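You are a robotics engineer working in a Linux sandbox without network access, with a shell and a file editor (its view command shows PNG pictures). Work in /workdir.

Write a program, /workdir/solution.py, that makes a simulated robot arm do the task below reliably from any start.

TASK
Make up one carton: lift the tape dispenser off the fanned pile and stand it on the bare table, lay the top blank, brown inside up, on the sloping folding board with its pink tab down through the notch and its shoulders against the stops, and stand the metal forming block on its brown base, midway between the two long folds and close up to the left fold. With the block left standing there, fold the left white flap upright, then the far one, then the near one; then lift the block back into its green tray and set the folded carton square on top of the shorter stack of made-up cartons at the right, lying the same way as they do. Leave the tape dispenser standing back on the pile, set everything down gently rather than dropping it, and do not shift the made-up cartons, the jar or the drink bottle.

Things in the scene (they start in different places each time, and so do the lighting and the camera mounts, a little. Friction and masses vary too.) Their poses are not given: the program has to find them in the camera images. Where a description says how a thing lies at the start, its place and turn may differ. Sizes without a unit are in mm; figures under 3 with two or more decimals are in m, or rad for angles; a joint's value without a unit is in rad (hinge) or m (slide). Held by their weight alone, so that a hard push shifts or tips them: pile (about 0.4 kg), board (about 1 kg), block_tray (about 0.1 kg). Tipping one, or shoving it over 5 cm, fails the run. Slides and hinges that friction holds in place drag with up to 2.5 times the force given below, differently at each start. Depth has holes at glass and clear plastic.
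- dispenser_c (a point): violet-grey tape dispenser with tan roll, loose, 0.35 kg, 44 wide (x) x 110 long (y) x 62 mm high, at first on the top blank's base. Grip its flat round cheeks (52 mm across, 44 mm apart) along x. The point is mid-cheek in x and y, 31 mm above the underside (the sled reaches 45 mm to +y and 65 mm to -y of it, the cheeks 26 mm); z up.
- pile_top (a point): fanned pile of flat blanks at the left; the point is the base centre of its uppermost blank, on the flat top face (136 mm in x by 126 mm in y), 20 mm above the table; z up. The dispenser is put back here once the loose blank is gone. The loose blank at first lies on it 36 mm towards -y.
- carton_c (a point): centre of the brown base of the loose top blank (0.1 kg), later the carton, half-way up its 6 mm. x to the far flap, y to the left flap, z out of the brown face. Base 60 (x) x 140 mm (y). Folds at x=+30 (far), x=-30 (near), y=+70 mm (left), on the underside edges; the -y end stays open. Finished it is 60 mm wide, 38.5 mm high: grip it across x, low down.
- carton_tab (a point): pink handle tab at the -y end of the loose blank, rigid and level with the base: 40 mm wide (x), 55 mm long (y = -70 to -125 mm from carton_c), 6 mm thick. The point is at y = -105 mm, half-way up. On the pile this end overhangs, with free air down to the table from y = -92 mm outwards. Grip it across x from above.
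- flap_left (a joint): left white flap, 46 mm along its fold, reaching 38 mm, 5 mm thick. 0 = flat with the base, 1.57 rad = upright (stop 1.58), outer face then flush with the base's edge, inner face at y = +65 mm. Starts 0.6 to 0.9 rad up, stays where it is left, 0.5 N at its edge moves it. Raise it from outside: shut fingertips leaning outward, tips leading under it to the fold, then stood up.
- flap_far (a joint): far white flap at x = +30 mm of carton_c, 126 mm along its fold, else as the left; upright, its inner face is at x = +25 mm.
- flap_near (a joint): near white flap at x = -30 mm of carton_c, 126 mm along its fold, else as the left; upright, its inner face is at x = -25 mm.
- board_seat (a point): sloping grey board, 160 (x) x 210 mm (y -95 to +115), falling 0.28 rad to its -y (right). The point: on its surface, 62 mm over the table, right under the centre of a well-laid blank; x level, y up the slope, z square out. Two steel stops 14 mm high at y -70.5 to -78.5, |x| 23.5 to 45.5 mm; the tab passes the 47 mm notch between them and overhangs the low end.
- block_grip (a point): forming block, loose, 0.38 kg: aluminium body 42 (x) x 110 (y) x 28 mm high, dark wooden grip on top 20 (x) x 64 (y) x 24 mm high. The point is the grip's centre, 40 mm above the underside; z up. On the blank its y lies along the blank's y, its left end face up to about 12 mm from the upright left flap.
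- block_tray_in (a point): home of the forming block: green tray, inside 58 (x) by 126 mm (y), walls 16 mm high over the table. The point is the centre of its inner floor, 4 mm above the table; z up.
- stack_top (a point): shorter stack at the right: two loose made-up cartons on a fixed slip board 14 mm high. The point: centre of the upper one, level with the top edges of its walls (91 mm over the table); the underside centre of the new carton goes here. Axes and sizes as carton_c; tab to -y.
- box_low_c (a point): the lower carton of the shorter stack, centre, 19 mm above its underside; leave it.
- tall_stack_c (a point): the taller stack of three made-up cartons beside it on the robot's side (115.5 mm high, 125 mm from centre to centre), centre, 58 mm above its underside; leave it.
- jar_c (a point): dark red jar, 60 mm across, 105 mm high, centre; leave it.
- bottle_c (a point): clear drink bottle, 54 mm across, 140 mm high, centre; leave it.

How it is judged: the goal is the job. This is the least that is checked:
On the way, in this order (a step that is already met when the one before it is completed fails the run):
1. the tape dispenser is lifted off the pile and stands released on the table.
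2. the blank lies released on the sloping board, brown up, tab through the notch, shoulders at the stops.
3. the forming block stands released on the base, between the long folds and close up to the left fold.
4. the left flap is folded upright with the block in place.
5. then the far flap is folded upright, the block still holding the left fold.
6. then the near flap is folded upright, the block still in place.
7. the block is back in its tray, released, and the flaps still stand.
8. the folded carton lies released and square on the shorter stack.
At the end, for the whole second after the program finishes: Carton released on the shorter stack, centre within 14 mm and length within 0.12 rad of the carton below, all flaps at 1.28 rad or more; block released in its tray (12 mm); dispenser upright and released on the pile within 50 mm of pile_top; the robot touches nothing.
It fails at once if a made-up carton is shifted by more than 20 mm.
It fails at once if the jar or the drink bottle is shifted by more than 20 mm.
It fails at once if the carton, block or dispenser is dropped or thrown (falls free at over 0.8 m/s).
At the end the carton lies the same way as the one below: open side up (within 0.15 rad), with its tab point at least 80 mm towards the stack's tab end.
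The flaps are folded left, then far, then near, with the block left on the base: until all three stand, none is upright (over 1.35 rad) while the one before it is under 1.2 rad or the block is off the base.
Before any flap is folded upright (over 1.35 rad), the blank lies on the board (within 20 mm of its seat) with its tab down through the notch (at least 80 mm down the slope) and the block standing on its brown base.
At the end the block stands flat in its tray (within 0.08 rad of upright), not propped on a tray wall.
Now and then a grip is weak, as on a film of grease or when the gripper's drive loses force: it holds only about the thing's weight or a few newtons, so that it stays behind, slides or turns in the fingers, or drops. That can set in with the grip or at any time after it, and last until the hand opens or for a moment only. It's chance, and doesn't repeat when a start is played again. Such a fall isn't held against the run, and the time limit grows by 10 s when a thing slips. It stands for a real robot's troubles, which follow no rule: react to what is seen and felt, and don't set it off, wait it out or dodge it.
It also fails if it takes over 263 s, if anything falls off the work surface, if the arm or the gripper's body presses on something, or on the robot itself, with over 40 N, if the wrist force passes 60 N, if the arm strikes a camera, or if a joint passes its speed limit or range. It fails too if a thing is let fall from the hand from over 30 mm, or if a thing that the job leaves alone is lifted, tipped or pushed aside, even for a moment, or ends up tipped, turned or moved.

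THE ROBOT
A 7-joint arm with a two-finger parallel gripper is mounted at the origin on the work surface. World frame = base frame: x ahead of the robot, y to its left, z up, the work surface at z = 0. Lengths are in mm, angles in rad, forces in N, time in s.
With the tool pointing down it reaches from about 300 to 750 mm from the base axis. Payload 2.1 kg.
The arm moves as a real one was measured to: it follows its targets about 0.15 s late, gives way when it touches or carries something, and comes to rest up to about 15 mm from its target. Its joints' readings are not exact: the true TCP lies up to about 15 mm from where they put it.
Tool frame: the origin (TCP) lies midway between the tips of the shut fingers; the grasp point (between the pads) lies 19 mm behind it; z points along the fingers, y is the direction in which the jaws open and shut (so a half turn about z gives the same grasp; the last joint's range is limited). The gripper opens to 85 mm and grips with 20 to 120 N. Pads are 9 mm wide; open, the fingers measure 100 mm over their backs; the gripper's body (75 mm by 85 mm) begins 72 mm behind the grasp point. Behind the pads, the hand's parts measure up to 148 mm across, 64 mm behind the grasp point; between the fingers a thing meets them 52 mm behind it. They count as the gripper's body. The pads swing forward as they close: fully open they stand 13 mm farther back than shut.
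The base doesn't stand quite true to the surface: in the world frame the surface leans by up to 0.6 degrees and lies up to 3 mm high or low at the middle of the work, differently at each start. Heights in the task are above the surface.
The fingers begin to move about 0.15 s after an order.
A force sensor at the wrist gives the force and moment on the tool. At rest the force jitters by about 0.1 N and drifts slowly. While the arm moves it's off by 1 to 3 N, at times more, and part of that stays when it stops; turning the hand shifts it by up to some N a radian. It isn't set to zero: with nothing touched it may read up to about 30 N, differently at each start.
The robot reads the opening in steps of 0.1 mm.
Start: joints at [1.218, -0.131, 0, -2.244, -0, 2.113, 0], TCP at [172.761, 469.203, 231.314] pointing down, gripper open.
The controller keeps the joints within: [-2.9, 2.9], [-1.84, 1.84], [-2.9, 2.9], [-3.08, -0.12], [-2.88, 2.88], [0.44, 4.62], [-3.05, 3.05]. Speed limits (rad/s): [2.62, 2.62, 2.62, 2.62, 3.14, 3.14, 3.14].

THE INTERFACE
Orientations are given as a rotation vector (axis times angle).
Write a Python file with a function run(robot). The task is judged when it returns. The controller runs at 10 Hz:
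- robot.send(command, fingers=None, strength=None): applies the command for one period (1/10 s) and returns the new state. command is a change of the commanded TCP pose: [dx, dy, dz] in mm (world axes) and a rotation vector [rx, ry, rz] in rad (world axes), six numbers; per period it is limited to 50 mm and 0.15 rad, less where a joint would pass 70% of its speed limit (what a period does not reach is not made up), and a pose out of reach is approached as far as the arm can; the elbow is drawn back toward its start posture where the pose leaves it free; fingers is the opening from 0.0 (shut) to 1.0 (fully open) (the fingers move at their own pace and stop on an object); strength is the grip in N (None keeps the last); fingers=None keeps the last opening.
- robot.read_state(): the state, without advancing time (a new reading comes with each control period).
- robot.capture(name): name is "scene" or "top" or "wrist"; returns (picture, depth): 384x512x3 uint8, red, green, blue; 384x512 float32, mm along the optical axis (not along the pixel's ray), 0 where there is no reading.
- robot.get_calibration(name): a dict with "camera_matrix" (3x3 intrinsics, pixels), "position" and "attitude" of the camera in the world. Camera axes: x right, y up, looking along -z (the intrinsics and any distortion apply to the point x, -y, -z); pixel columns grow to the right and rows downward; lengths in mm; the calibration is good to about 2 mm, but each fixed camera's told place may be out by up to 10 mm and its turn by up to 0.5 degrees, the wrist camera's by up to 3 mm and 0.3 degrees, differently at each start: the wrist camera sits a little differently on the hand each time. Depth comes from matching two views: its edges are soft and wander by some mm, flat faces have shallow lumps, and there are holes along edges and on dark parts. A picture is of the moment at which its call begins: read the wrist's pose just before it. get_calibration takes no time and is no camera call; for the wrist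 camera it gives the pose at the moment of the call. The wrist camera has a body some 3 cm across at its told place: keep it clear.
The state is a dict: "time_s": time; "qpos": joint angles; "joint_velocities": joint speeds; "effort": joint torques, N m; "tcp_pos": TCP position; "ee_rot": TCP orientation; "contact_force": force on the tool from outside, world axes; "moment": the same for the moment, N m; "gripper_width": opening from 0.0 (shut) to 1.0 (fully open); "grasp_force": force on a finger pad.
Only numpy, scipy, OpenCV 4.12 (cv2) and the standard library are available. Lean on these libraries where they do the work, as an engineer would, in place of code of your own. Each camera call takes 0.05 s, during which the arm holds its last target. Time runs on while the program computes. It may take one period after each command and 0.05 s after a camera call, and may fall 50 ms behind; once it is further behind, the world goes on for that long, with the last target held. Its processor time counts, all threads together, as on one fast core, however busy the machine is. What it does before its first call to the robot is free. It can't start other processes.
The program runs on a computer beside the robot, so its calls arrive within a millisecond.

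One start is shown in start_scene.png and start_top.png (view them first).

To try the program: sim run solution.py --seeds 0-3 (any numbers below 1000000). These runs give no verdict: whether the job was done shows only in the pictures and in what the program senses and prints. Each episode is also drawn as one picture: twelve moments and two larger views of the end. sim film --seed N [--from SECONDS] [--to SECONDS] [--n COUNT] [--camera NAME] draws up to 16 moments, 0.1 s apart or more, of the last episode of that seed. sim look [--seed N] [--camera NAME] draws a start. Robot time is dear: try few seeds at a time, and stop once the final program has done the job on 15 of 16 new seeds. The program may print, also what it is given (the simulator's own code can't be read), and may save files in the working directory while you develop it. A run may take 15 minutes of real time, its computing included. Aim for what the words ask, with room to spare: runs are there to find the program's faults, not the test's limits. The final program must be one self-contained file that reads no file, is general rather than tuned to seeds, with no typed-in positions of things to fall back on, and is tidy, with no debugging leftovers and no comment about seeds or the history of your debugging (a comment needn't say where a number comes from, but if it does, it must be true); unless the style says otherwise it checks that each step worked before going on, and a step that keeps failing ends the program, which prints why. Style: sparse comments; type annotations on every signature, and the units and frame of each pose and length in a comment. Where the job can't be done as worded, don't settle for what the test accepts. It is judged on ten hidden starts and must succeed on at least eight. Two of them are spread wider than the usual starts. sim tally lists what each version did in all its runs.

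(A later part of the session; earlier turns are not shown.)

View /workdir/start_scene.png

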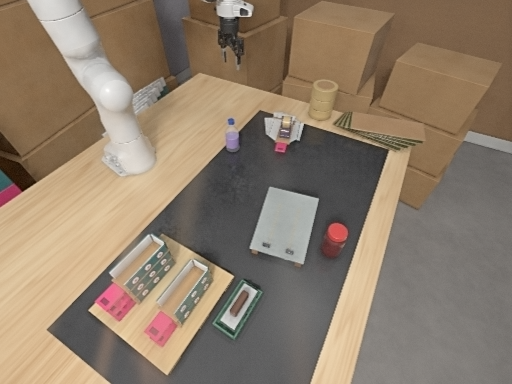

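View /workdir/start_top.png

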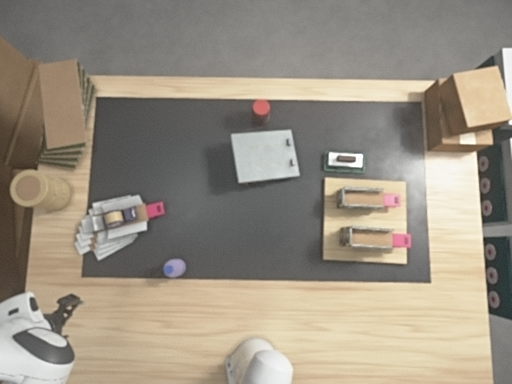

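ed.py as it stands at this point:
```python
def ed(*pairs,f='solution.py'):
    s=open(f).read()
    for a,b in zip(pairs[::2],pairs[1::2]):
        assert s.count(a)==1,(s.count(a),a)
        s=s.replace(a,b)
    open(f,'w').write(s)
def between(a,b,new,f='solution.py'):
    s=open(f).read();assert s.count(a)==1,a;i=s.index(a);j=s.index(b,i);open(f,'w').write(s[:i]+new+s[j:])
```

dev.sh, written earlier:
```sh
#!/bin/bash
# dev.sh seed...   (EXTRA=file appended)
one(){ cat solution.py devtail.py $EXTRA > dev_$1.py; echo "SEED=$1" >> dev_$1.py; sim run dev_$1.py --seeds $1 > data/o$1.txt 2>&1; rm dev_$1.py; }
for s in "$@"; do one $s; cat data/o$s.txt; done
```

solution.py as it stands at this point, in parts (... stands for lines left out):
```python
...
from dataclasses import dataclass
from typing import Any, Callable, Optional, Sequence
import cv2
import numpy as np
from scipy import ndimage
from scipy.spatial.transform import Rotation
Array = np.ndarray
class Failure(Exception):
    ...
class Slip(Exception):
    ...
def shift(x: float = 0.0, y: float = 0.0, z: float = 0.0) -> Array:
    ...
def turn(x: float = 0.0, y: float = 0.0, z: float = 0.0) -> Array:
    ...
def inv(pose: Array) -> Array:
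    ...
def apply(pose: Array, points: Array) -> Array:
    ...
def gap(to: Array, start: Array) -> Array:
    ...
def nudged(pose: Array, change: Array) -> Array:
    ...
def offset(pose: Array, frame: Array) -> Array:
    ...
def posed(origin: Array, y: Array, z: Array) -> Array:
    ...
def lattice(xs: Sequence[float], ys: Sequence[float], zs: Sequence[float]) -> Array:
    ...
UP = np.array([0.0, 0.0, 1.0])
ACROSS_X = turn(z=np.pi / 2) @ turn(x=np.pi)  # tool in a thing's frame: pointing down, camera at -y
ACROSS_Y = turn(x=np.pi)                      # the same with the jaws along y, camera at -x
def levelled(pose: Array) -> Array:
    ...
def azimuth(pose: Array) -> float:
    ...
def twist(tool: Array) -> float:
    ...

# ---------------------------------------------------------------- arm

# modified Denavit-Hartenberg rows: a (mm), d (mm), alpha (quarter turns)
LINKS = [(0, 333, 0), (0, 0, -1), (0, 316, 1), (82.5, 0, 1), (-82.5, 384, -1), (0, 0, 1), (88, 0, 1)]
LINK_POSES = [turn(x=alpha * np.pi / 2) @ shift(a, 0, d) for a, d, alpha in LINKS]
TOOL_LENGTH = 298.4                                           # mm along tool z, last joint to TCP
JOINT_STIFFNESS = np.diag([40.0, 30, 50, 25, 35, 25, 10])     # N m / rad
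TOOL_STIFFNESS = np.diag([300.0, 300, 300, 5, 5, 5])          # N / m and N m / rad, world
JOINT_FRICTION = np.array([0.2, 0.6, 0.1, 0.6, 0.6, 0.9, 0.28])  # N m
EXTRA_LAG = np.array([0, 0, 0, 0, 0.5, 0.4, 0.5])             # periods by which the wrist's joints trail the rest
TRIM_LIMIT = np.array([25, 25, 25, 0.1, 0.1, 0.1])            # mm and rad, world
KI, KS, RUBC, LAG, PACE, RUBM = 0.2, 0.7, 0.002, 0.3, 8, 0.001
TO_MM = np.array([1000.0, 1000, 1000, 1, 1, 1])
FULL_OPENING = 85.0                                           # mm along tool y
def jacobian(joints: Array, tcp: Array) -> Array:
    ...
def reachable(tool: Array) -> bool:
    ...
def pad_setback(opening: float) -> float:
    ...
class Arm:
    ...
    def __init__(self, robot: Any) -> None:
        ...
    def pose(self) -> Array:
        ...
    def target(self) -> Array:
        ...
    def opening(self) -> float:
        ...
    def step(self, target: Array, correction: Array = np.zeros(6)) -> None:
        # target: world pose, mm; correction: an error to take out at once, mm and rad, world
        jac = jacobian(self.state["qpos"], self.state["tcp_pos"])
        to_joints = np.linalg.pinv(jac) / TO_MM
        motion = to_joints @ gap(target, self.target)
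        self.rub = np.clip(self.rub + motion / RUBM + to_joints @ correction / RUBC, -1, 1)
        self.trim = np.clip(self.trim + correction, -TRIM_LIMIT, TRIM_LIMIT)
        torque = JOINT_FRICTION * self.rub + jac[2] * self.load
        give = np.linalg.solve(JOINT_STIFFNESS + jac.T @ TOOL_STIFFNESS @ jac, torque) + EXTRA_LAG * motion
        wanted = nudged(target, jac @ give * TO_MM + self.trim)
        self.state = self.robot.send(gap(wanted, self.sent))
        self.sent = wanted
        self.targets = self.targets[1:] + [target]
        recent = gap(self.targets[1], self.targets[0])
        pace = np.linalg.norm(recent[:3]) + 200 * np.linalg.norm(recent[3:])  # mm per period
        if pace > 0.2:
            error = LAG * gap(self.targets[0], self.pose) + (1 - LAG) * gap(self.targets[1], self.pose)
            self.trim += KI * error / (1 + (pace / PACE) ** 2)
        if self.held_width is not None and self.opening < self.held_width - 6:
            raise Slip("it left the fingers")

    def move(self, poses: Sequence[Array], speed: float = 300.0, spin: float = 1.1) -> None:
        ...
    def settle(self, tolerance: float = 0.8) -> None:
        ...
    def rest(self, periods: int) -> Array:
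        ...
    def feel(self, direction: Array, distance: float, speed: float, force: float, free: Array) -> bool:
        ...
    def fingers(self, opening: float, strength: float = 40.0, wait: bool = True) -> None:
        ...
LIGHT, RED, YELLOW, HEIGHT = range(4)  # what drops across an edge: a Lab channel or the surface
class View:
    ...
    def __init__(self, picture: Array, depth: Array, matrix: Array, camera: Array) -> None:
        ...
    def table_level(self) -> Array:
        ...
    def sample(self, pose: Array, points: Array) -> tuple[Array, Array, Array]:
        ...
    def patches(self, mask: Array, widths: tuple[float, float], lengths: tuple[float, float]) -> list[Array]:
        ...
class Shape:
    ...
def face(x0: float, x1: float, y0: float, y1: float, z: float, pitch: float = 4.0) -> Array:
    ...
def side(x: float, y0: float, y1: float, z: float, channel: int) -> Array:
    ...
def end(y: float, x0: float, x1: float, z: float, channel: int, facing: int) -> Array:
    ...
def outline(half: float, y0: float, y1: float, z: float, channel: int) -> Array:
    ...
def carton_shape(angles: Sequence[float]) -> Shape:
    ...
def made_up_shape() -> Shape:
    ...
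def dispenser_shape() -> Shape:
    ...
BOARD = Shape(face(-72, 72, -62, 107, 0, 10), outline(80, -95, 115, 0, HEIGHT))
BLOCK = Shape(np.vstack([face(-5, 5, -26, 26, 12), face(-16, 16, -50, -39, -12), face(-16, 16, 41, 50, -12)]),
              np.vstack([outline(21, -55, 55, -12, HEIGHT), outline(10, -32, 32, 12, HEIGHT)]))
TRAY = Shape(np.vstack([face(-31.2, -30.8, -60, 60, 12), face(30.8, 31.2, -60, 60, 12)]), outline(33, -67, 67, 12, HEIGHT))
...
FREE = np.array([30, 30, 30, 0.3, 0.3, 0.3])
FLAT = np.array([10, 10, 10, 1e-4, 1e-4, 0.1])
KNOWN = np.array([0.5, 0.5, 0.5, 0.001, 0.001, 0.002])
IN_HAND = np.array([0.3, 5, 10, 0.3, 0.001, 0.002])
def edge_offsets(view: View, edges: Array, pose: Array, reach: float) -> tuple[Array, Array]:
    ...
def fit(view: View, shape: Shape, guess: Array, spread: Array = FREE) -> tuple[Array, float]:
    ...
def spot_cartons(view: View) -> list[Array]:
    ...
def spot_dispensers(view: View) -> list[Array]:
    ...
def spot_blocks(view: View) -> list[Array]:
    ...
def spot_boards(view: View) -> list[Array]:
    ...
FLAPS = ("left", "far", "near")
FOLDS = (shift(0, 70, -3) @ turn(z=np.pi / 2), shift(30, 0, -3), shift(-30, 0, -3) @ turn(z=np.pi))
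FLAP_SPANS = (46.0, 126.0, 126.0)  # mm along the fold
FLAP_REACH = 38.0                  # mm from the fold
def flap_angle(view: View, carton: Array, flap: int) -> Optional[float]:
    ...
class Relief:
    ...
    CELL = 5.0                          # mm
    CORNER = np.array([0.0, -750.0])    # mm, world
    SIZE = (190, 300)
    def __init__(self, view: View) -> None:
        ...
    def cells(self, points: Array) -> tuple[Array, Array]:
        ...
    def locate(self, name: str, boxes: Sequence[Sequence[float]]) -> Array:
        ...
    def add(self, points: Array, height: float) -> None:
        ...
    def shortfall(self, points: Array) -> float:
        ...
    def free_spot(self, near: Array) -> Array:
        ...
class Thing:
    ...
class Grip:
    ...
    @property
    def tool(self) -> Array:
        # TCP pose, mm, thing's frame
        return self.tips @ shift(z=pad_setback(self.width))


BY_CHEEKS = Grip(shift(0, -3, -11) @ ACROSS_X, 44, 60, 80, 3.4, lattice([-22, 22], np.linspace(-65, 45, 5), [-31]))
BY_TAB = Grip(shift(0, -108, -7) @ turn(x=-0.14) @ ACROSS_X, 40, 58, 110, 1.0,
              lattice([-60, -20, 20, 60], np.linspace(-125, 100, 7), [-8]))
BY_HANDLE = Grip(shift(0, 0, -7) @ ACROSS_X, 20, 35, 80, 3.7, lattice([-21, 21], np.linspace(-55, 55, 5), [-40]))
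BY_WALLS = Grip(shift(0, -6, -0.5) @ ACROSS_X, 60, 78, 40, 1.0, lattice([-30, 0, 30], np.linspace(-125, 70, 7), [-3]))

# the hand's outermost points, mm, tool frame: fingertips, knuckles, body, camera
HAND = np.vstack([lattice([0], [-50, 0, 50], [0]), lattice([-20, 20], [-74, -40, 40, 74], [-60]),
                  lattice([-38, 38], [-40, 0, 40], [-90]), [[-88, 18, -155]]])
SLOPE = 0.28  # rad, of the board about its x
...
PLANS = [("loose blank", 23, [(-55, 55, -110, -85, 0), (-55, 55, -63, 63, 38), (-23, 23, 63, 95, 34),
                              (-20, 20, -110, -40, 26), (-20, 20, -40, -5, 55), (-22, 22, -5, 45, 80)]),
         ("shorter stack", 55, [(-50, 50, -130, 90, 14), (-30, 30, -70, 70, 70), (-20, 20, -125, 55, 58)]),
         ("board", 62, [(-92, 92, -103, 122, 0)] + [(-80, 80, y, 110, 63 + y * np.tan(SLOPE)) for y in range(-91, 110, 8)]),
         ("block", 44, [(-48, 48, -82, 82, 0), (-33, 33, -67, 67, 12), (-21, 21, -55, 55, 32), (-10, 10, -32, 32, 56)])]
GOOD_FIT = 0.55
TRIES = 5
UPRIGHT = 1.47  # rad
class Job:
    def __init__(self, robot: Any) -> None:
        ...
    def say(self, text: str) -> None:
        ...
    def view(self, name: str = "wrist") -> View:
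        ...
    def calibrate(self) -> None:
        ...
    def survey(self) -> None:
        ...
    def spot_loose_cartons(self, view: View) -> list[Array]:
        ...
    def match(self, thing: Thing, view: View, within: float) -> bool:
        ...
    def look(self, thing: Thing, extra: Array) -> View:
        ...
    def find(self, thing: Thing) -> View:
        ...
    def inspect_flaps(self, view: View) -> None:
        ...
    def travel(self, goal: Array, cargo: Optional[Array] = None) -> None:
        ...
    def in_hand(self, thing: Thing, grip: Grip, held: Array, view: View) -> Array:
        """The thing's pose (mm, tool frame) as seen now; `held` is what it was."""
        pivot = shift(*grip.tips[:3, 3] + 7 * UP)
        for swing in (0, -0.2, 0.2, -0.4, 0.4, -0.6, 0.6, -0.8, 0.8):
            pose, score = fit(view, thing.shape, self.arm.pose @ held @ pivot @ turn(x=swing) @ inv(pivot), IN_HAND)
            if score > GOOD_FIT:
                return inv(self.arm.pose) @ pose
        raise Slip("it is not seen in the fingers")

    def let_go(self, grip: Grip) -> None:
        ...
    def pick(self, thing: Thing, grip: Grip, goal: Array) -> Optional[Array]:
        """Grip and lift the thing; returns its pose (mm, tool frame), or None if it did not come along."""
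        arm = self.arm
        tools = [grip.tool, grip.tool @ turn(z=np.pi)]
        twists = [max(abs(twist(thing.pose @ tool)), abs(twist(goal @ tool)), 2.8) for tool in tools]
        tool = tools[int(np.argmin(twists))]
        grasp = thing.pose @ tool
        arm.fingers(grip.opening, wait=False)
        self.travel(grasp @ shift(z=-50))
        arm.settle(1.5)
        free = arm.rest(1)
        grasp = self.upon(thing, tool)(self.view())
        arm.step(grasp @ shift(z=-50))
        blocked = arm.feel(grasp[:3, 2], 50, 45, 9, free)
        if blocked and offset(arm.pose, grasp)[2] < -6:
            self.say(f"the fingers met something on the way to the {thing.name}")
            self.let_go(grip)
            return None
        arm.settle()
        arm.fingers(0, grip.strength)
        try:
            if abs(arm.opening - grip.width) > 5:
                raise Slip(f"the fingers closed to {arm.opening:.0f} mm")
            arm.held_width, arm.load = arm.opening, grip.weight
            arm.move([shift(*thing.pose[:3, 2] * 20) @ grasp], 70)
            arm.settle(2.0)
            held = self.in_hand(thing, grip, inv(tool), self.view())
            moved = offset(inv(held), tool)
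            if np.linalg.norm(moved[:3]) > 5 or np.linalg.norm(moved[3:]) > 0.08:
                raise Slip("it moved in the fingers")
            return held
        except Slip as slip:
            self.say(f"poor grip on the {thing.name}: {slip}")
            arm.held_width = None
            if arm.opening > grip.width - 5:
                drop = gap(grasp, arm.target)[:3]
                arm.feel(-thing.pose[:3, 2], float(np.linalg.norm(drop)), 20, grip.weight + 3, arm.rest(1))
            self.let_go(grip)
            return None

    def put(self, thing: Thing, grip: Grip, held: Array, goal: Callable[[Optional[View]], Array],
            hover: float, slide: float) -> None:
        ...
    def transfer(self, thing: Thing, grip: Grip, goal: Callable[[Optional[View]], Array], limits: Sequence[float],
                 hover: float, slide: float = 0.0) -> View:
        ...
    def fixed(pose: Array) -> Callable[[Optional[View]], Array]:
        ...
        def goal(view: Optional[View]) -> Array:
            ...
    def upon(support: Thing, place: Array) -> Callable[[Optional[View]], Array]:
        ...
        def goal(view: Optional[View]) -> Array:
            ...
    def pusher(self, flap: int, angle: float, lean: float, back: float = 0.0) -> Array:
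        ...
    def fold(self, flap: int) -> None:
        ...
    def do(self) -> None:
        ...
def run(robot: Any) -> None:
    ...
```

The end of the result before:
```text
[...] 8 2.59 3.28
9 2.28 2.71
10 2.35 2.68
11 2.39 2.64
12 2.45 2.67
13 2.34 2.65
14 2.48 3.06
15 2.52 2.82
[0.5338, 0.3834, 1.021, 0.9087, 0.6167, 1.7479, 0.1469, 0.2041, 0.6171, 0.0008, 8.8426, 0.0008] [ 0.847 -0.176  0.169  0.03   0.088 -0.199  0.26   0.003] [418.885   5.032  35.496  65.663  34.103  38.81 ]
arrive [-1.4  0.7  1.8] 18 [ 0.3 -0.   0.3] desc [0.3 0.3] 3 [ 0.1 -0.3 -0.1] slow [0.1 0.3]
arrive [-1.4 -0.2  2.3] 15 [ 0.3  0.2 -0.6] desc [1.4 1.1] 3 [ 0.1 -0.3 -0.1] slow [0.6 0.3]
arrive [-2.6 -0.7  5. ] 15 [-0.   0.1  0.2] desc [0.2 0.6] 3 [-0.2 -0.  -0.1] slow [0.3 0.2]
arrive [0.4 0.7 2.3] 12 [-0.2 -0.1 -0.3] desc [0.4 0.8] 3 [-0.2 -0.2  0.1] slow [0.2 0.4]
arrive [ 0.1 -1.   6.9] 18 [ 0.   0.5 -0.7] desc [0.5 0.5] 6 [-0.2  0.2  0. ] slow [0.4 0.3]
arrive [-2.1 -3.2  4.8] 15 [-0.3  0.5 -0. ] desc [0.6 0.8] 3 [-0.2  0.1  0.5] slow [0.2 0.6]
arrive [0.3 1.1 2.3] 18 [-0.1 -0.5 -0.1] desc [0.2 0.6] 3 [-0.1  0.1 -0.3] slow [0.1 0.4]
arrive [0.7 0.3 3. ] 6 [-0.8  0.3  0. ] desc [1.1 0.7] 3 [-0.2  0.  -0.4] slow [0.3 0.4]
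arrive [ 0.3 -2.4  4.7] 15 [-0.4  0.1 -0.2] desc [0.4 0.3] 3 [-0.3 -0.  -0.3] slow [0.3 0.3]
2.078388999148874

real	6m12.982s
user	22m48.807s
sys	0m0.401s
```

```bash
cd /workdir; python3 - <<'E'
from ed import *
between('JOINT_STIFFNESS = ','TO_MM = ','''JOINT_STIFFNESS = np.diag([220.0, 35, 320, 66, 34, 39, 5])    # N m / rad
TOOL_STIFFNESS = np.diag([420.0, 420, 420, 5, 5, 5])          # N / m and N m / rad, world
JOINT_FRICTION = np.array([0.53, 0.38, 1.0, 0.9, 0.62, 1.7, 0.15])  # N m
EXTRA_LAG = np.array([-0.15, 0.17, 0, 0.1, -0.2, 0.25, 0])    # periods by which each joint trails the rest
TRIM_LIMIT = np.array([25, 25, 25, 0.1, 0.1, 0.1])            # mm and rad, world
''')
ed('LAG * gap(self.targets[0], self.pose) + (1 - LAG) * gap','0.75 * gap(self.targets[0], self.pose) + 0.25 * gap','(pace / PACE)','(pace / 9)','KI * error','0.2 * error','KS * miss','0.6 * miss',
'motion / RUBM + to_joints @ correction / RUBC','(motion + to_joints @ correction) / 0.0008',
'shift(0, -108, -7) @ turn(x=-0.14) @ ACROSS_X, 40, 58, 110','shift(0, -108, -15) @ turn(x=-0.14) @ ACROSS_X, 40, 58, 60','7), [-8]))','7), [-12]))',
'abs(arm.opening - grip.width) > 5','not -9 < arm.opening - grip.width < 4','arm.opening > grip.width - 5','arm.opening > grip.width - 9',
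'pivot = shift(*grip.tips[:3, 3] + 7 * UP)','pivot = shift(y=grip.tips[1, 3])')
E
time ./dev.sh 0; cat data/r0.txt
```

```text
seed 0: stopped at 186.02 s: the program stopped with an error, or used up its computing time (186.02 s, 0.52 s of it while the program computed)
  peaks (forces smoothed over 0.04 s; joint_speed as a share of its limit): {'wrist_N': 10.95, 'joint_speed': 0.52}
  printed:
    Traceback (most recent call last):
      File "/workdir/dev_0.py", line 942, in run
        open(f'data/r{SEED}.txt','w').write('\n'.join(EV)+'\n');pickle.dump((LOG,CAPS,rec.job and rec.job.mount),open(f'data/r{SEED}.pkl','wb'))
                                                                ~~~~~~~~~~~^^^^^^^^^^^^^^^^^^^^^^^^^^^^^^^^^^^^^^^^^^^^^^^^^^^^^^^^^^^^^^^^^^^^^
    OSError: [Errno 27] File too large
      19.7 s  dispenser set down 2.2 mm from its place
      30.2 s  poor grip on the carton: it moved in the fingers
      59.3 s  poor grip on the carton: it moved in the fingers
      79.0 s  carton set down 2.9 mm from its place
      95.5 s  block set down 0.8 mm from its place
     106.0 s  left flap at 1.51 rad
     117.6 s  far flap at 1.59 rad
     128.1 s  near flap at 1.58 rad
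     146.1 s  block set down 1.8 mm from its place
     166.5 s  carton set down 0.4 mm from its place
     186.0 s  dispenser set down 1.6 mm from its place
     186.0 s  done
seed 0 drawn, picture: /workdir/pics/film_14_0.png
1 run
   3.0   match 2 carton True [0.74 0.75] [579.059 282.23   37.546   0.011  -0.023  -0.228]
   4.0   match 3 dispenser True [0.75 0.75 0.75] [584.299 305.477  72.157   0.021  -0.016  -0.302]
   7.5   feel False 50 42.5 [-0.1  0.4  0.1]
  10.0   inhand 5 dispenser 0.75 [-0.358 -0.099 -0.42  -0.001  0.    -0.001] 41.8 81.6
  13.6   inhand 6 dispenser 0.75 [-0.396 -0.062 -0.345 -0.001  0.    -0.001] 41.8 81.6
  14.6   feel False 15 8.8 [ 0.2 -0.5  0.1]
  16.8   feel True 18 5.5 [-1.5 -2.   6.8]
  19.7   match 7 dispenser True [0.75 0.86 0.86] [406.946 387.532  45.572   0.025  -0.012  -0.229]
  19.7 dispenser set down 2.2 mm from its place
  19.7   miss [ 2.05   0.772 -0.508  0.013  0.012 -0.001]
  22.0   match 8 board True [0.86 0.68 0.68] [512.413 -52.044  72.546   0.278  -0.033  -0.033]
  24.1   match 9 carton True [0.68 0.97 0.97] [579.579 281.913  37.344   0.008  -0.02   -0.233]
  24.1   flaps [0.85 0.63 0.82] [  53.649  313.21  -127.67    -0.272   -0.02    -0.195]
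  28.2   feel False 50 42.3 [ 0.4  0.5 -0. ]
  30.2   inhand 11 carton 0.89 [-0.172 -1.255 -9.665 -0.08   0.    -0.   ] 36.0 59.8
  30.2 poor grip on the carton: it moved in the fingers
  31.3   feel False 20.0 16.4 [ 0.3 -0.3  0.4]
  34.4   match 12 carton True [0.89 1.   1.  ] [580.425 281.859  37.327   0.006  -0.02   -0.177]
  38.2   feel False 50 42.2 [-0.1 -0.4  0.3]
  40.2   inhand 14 carton 0.96 [-0.18  -1.379 -9.504 -0.077  0.     0.   ] 35.9 59.8
  44.8   inhand 15 carton 0.96 [-0.247 -1.09  -8.818 -0.07   0.     0.001] 35.9 59.9
  45.8   feel False 20 12.8 [-0.   0.1 -0.1]
  48.3   feel True 18 3.8 [-4.5 -2.   2.8]
  49.0   feel False 5 2.1 [ 1.1  3.4 -2. ]
  52.1   match 16 carton True [0.02 1.   1.  ] [511.982 -51.534  75.958   0.272  -0.038   0.017]
  56.1   feel False 50 42.3 [ 0.  -0.2  0. ]
  59.3   inhand 18 carton 0.99 [-0.183  0.219 -8.704 -0.086  0.    -0.001] 36.0 60.1
  59.3 poor grip on the carton: it moved in the fingers
  60.5   feel False 20.0 16.0 [-0.4 -0.1  0.4]
  63.5   match 19 carton True [0.99 1.   1.  ] [508.363 -51.18   75.961   0.272  -0.037   0.026]
  67.5   feel False 50 42.3 [ 0.  -0.1  0.4]
  70.7   inhand 21 carton 0.98 [-0.177 -0.161 -7.943 -0.078  0.    -0.001] 36.0 60.0
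  72.1   inhand 22 carton 0.98 [-0.245 -0.141 -7.751 -0.076  0.    -0.001] 36.0 60.0
  73.2   feel False 20 15.1 [-1.7 -0.1  4.9]
  75.2   feel True 18 6.4 [-4.7 -0.2  5.9]
  75.9   feel False 5 1.7 [ 0.7  2.8 -1.3]
  79.0   match 23 carton True [0.02 1.   1.  ] [514.704 -51.848  76.02    0.273  -0.031  -0.016]
  79.0 carton set down 2.9 mm from its place
  79.0   miss [ 2.379  1.707  0.2   -0.004  0.005  0.016]
  79.0   flaps [0.85 0.61 0.83] [ 2.379  1.207  3.2   -0.004  0.005  0.016]
  80.4   match 24 block True [0.4  0.99 0.99] [ 648.838 -143.847   56.139   -0.005   -0.015    0.139]
  83.8   feel False 50 42.5 [ 0.2 -0.2 -0.3]
  85.7   inhand 26 block 0.97 [ 0.262  0.651 -0.207  0.003  0.    -0.001] 15.8 81.2
  89.7   inhand 27 block 0.96 [ 0.345  0.475 -0.205 -0.001  0.    -0.001] 15.8 81.2
  91.0   feel False 30 24.1 [ 0.3 -0.2 -0.2]
  92.6   feel True 18 5.3 [-3.2 -2.2  8.5]
  95.5   match 28 block True [0.98 0.99 0.99] [513.915 -57.784 119.113   0.274  -0.038  -0.011]
  95.5 block set down 0.8 mm from its place
  95.5   miss [-0.744  0.372  0.088  0.001 -0.006  0.003]
  98.8   feel False 10 5.4 [ 0.2 -0.6 -0.8]
 106.0   match 29 carton True [0.98 0.88 0.9 ] [516.889 -54.651  76.074   0.282  -0.033  -0.023]
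 106.0   flaps [1.51 0.59 0.83] [ 4.667 -1.411  3.938  0.005  0.001  0.01 ]
 106.0 left flap at 1.51 rad
 110.8   feel False 10 6.5 [0.3 0.  0.1]
 117.6   match 30 carton True [0.9 1.  1. ] [516.447 -59.481  73.23    0.266  -0.028  -0.035]
 117.6   flaps [1.52 1.59 0.8 ] [ 4.326 -6.846  2.541 -0.012  0.004 -0.003]
 117.6 far flap at 1.59 rad
 121.3   feel False 10 7.5 [-0.2 -0.1 -0.1]
 128.1   match 31 carton True [1.   0.84 0.83] [510.848 -58.704  73.686   0.269  -0.03    0.01 ]
 128.1   flaps [1.51 1.43 1.58] [-1.283 -6.132  2.976 -0.008  0.009  0.043]
 128.1 near flap at 1.58 rad
 130.5   match 32 block True [0.83 0.97 0.97] [517.282 -60.424 118.506   0.275  -0.029  -0.05 ]
 134.0   feel False 50 42.4 [0.1 0.4 0.1]
 136.5   inhand 34 block 0.95 [ 0.145  0.334 -0.47  -0.     0.    -0.001] 15.8 81.0
 140.3   inhand 35 block 0.97 [ 0.333  0.33  -0.506  0.002  0.001 -0.002] 15.8 81.0
 141.3   feel False 20 13.8 [ 0.1 -0.3  0.1]
 143.3   feel True 18 5.0 [-0.5  0.3  1.4]
 146.1   match 36 block True [0.97 0.99 0.99] [ 649.619 -143.942   56.255   -0.008   -0.018    0.108]
 146.1 block set down 1.8 mm from its place
 146.1   miss [ 1.656  0.715  0.285 -0.003 -0.003  0.001]
 148.0   match 37 shorter stack True [0.99 1.   1.  ] [ 526.204 -351.26    66.165   -0.01    -0.014    0.133]
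 149.6   match 38 carton True [1.   0.92 0.92] [517.008 -54.446  75.254   0.274  -0.03   -0.053]
 149.6   flaps [1.5  1.54 1.6 ] [ 4.756 -1.435  3.089 -0.004  0.    -0.02 ]
 153.0   feel False 50 42.1 [-0.1 -0.   0.1]
 155.6   inhand 40 carton 1.0 [-0.214  1.249 -0.648  0.003  0.     0.001] 57.0 43.4
 160.3   inhand 41 carton 1.0 [-0.247  1.289 -0.699  0.002  0.     0.001] 57.0 43.4
 161.2   feel False 15 9.9 [-0.2  0.1  0.2]
 163.4   feel True 18 5.3 [-0.6  0.6  3.1]
 166.5   match 42 carton True [1.   0.67 0.69] [ 526.006 -350.744  104.669   -0.012   -0.01     0.13 ]
 166.5 carton set down 0.4 mm from its place
 166.5   miss [ 0.374  0.107  0.005 -0.002  0.004 -0.003]
 166.5   flaps [1.51 1.57 1.58] [  25.621 -277.892  112.062   -0.287    0.041    0.164]
 169.9   match 43 dispenser True [0.69 0.86 0.86] [407.277 386.556  44.802   0.022  -0.018  -0.192]
 172.5   feel False 50 41.8 [ 0.   0.5 -0.2]
 175.3   inhand 45 dispenser 0.75 [ 0.039 -0.145  0.216  0.002 -0.     0.001] 41.8 83.9
 178.9   inhand 46 dispenser 0.75 [-0.041  0.017  0.228  0.006 -0.001  0.002] 41.8 83.9
 179.9   feel False 15 9.6 [ 0.4 -0.1  0.2]
 183.1   feel True 18 4.8 [-2.7 -0.6  8.1]
 186.0   match 47 dispenser True [0.75 0.93 0.93] [588.663 320.633  66.503   0.019  -0.03   -0.262]
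 186.0 dispenser set down 1.6 mm from its place
 186.0   miss [ 1.268 -1.036  0.404  0.008 -0.006 -0.034]
 186.0 done

real	4m24.856s
user	0m0.051s
sys	0m0.009s
```

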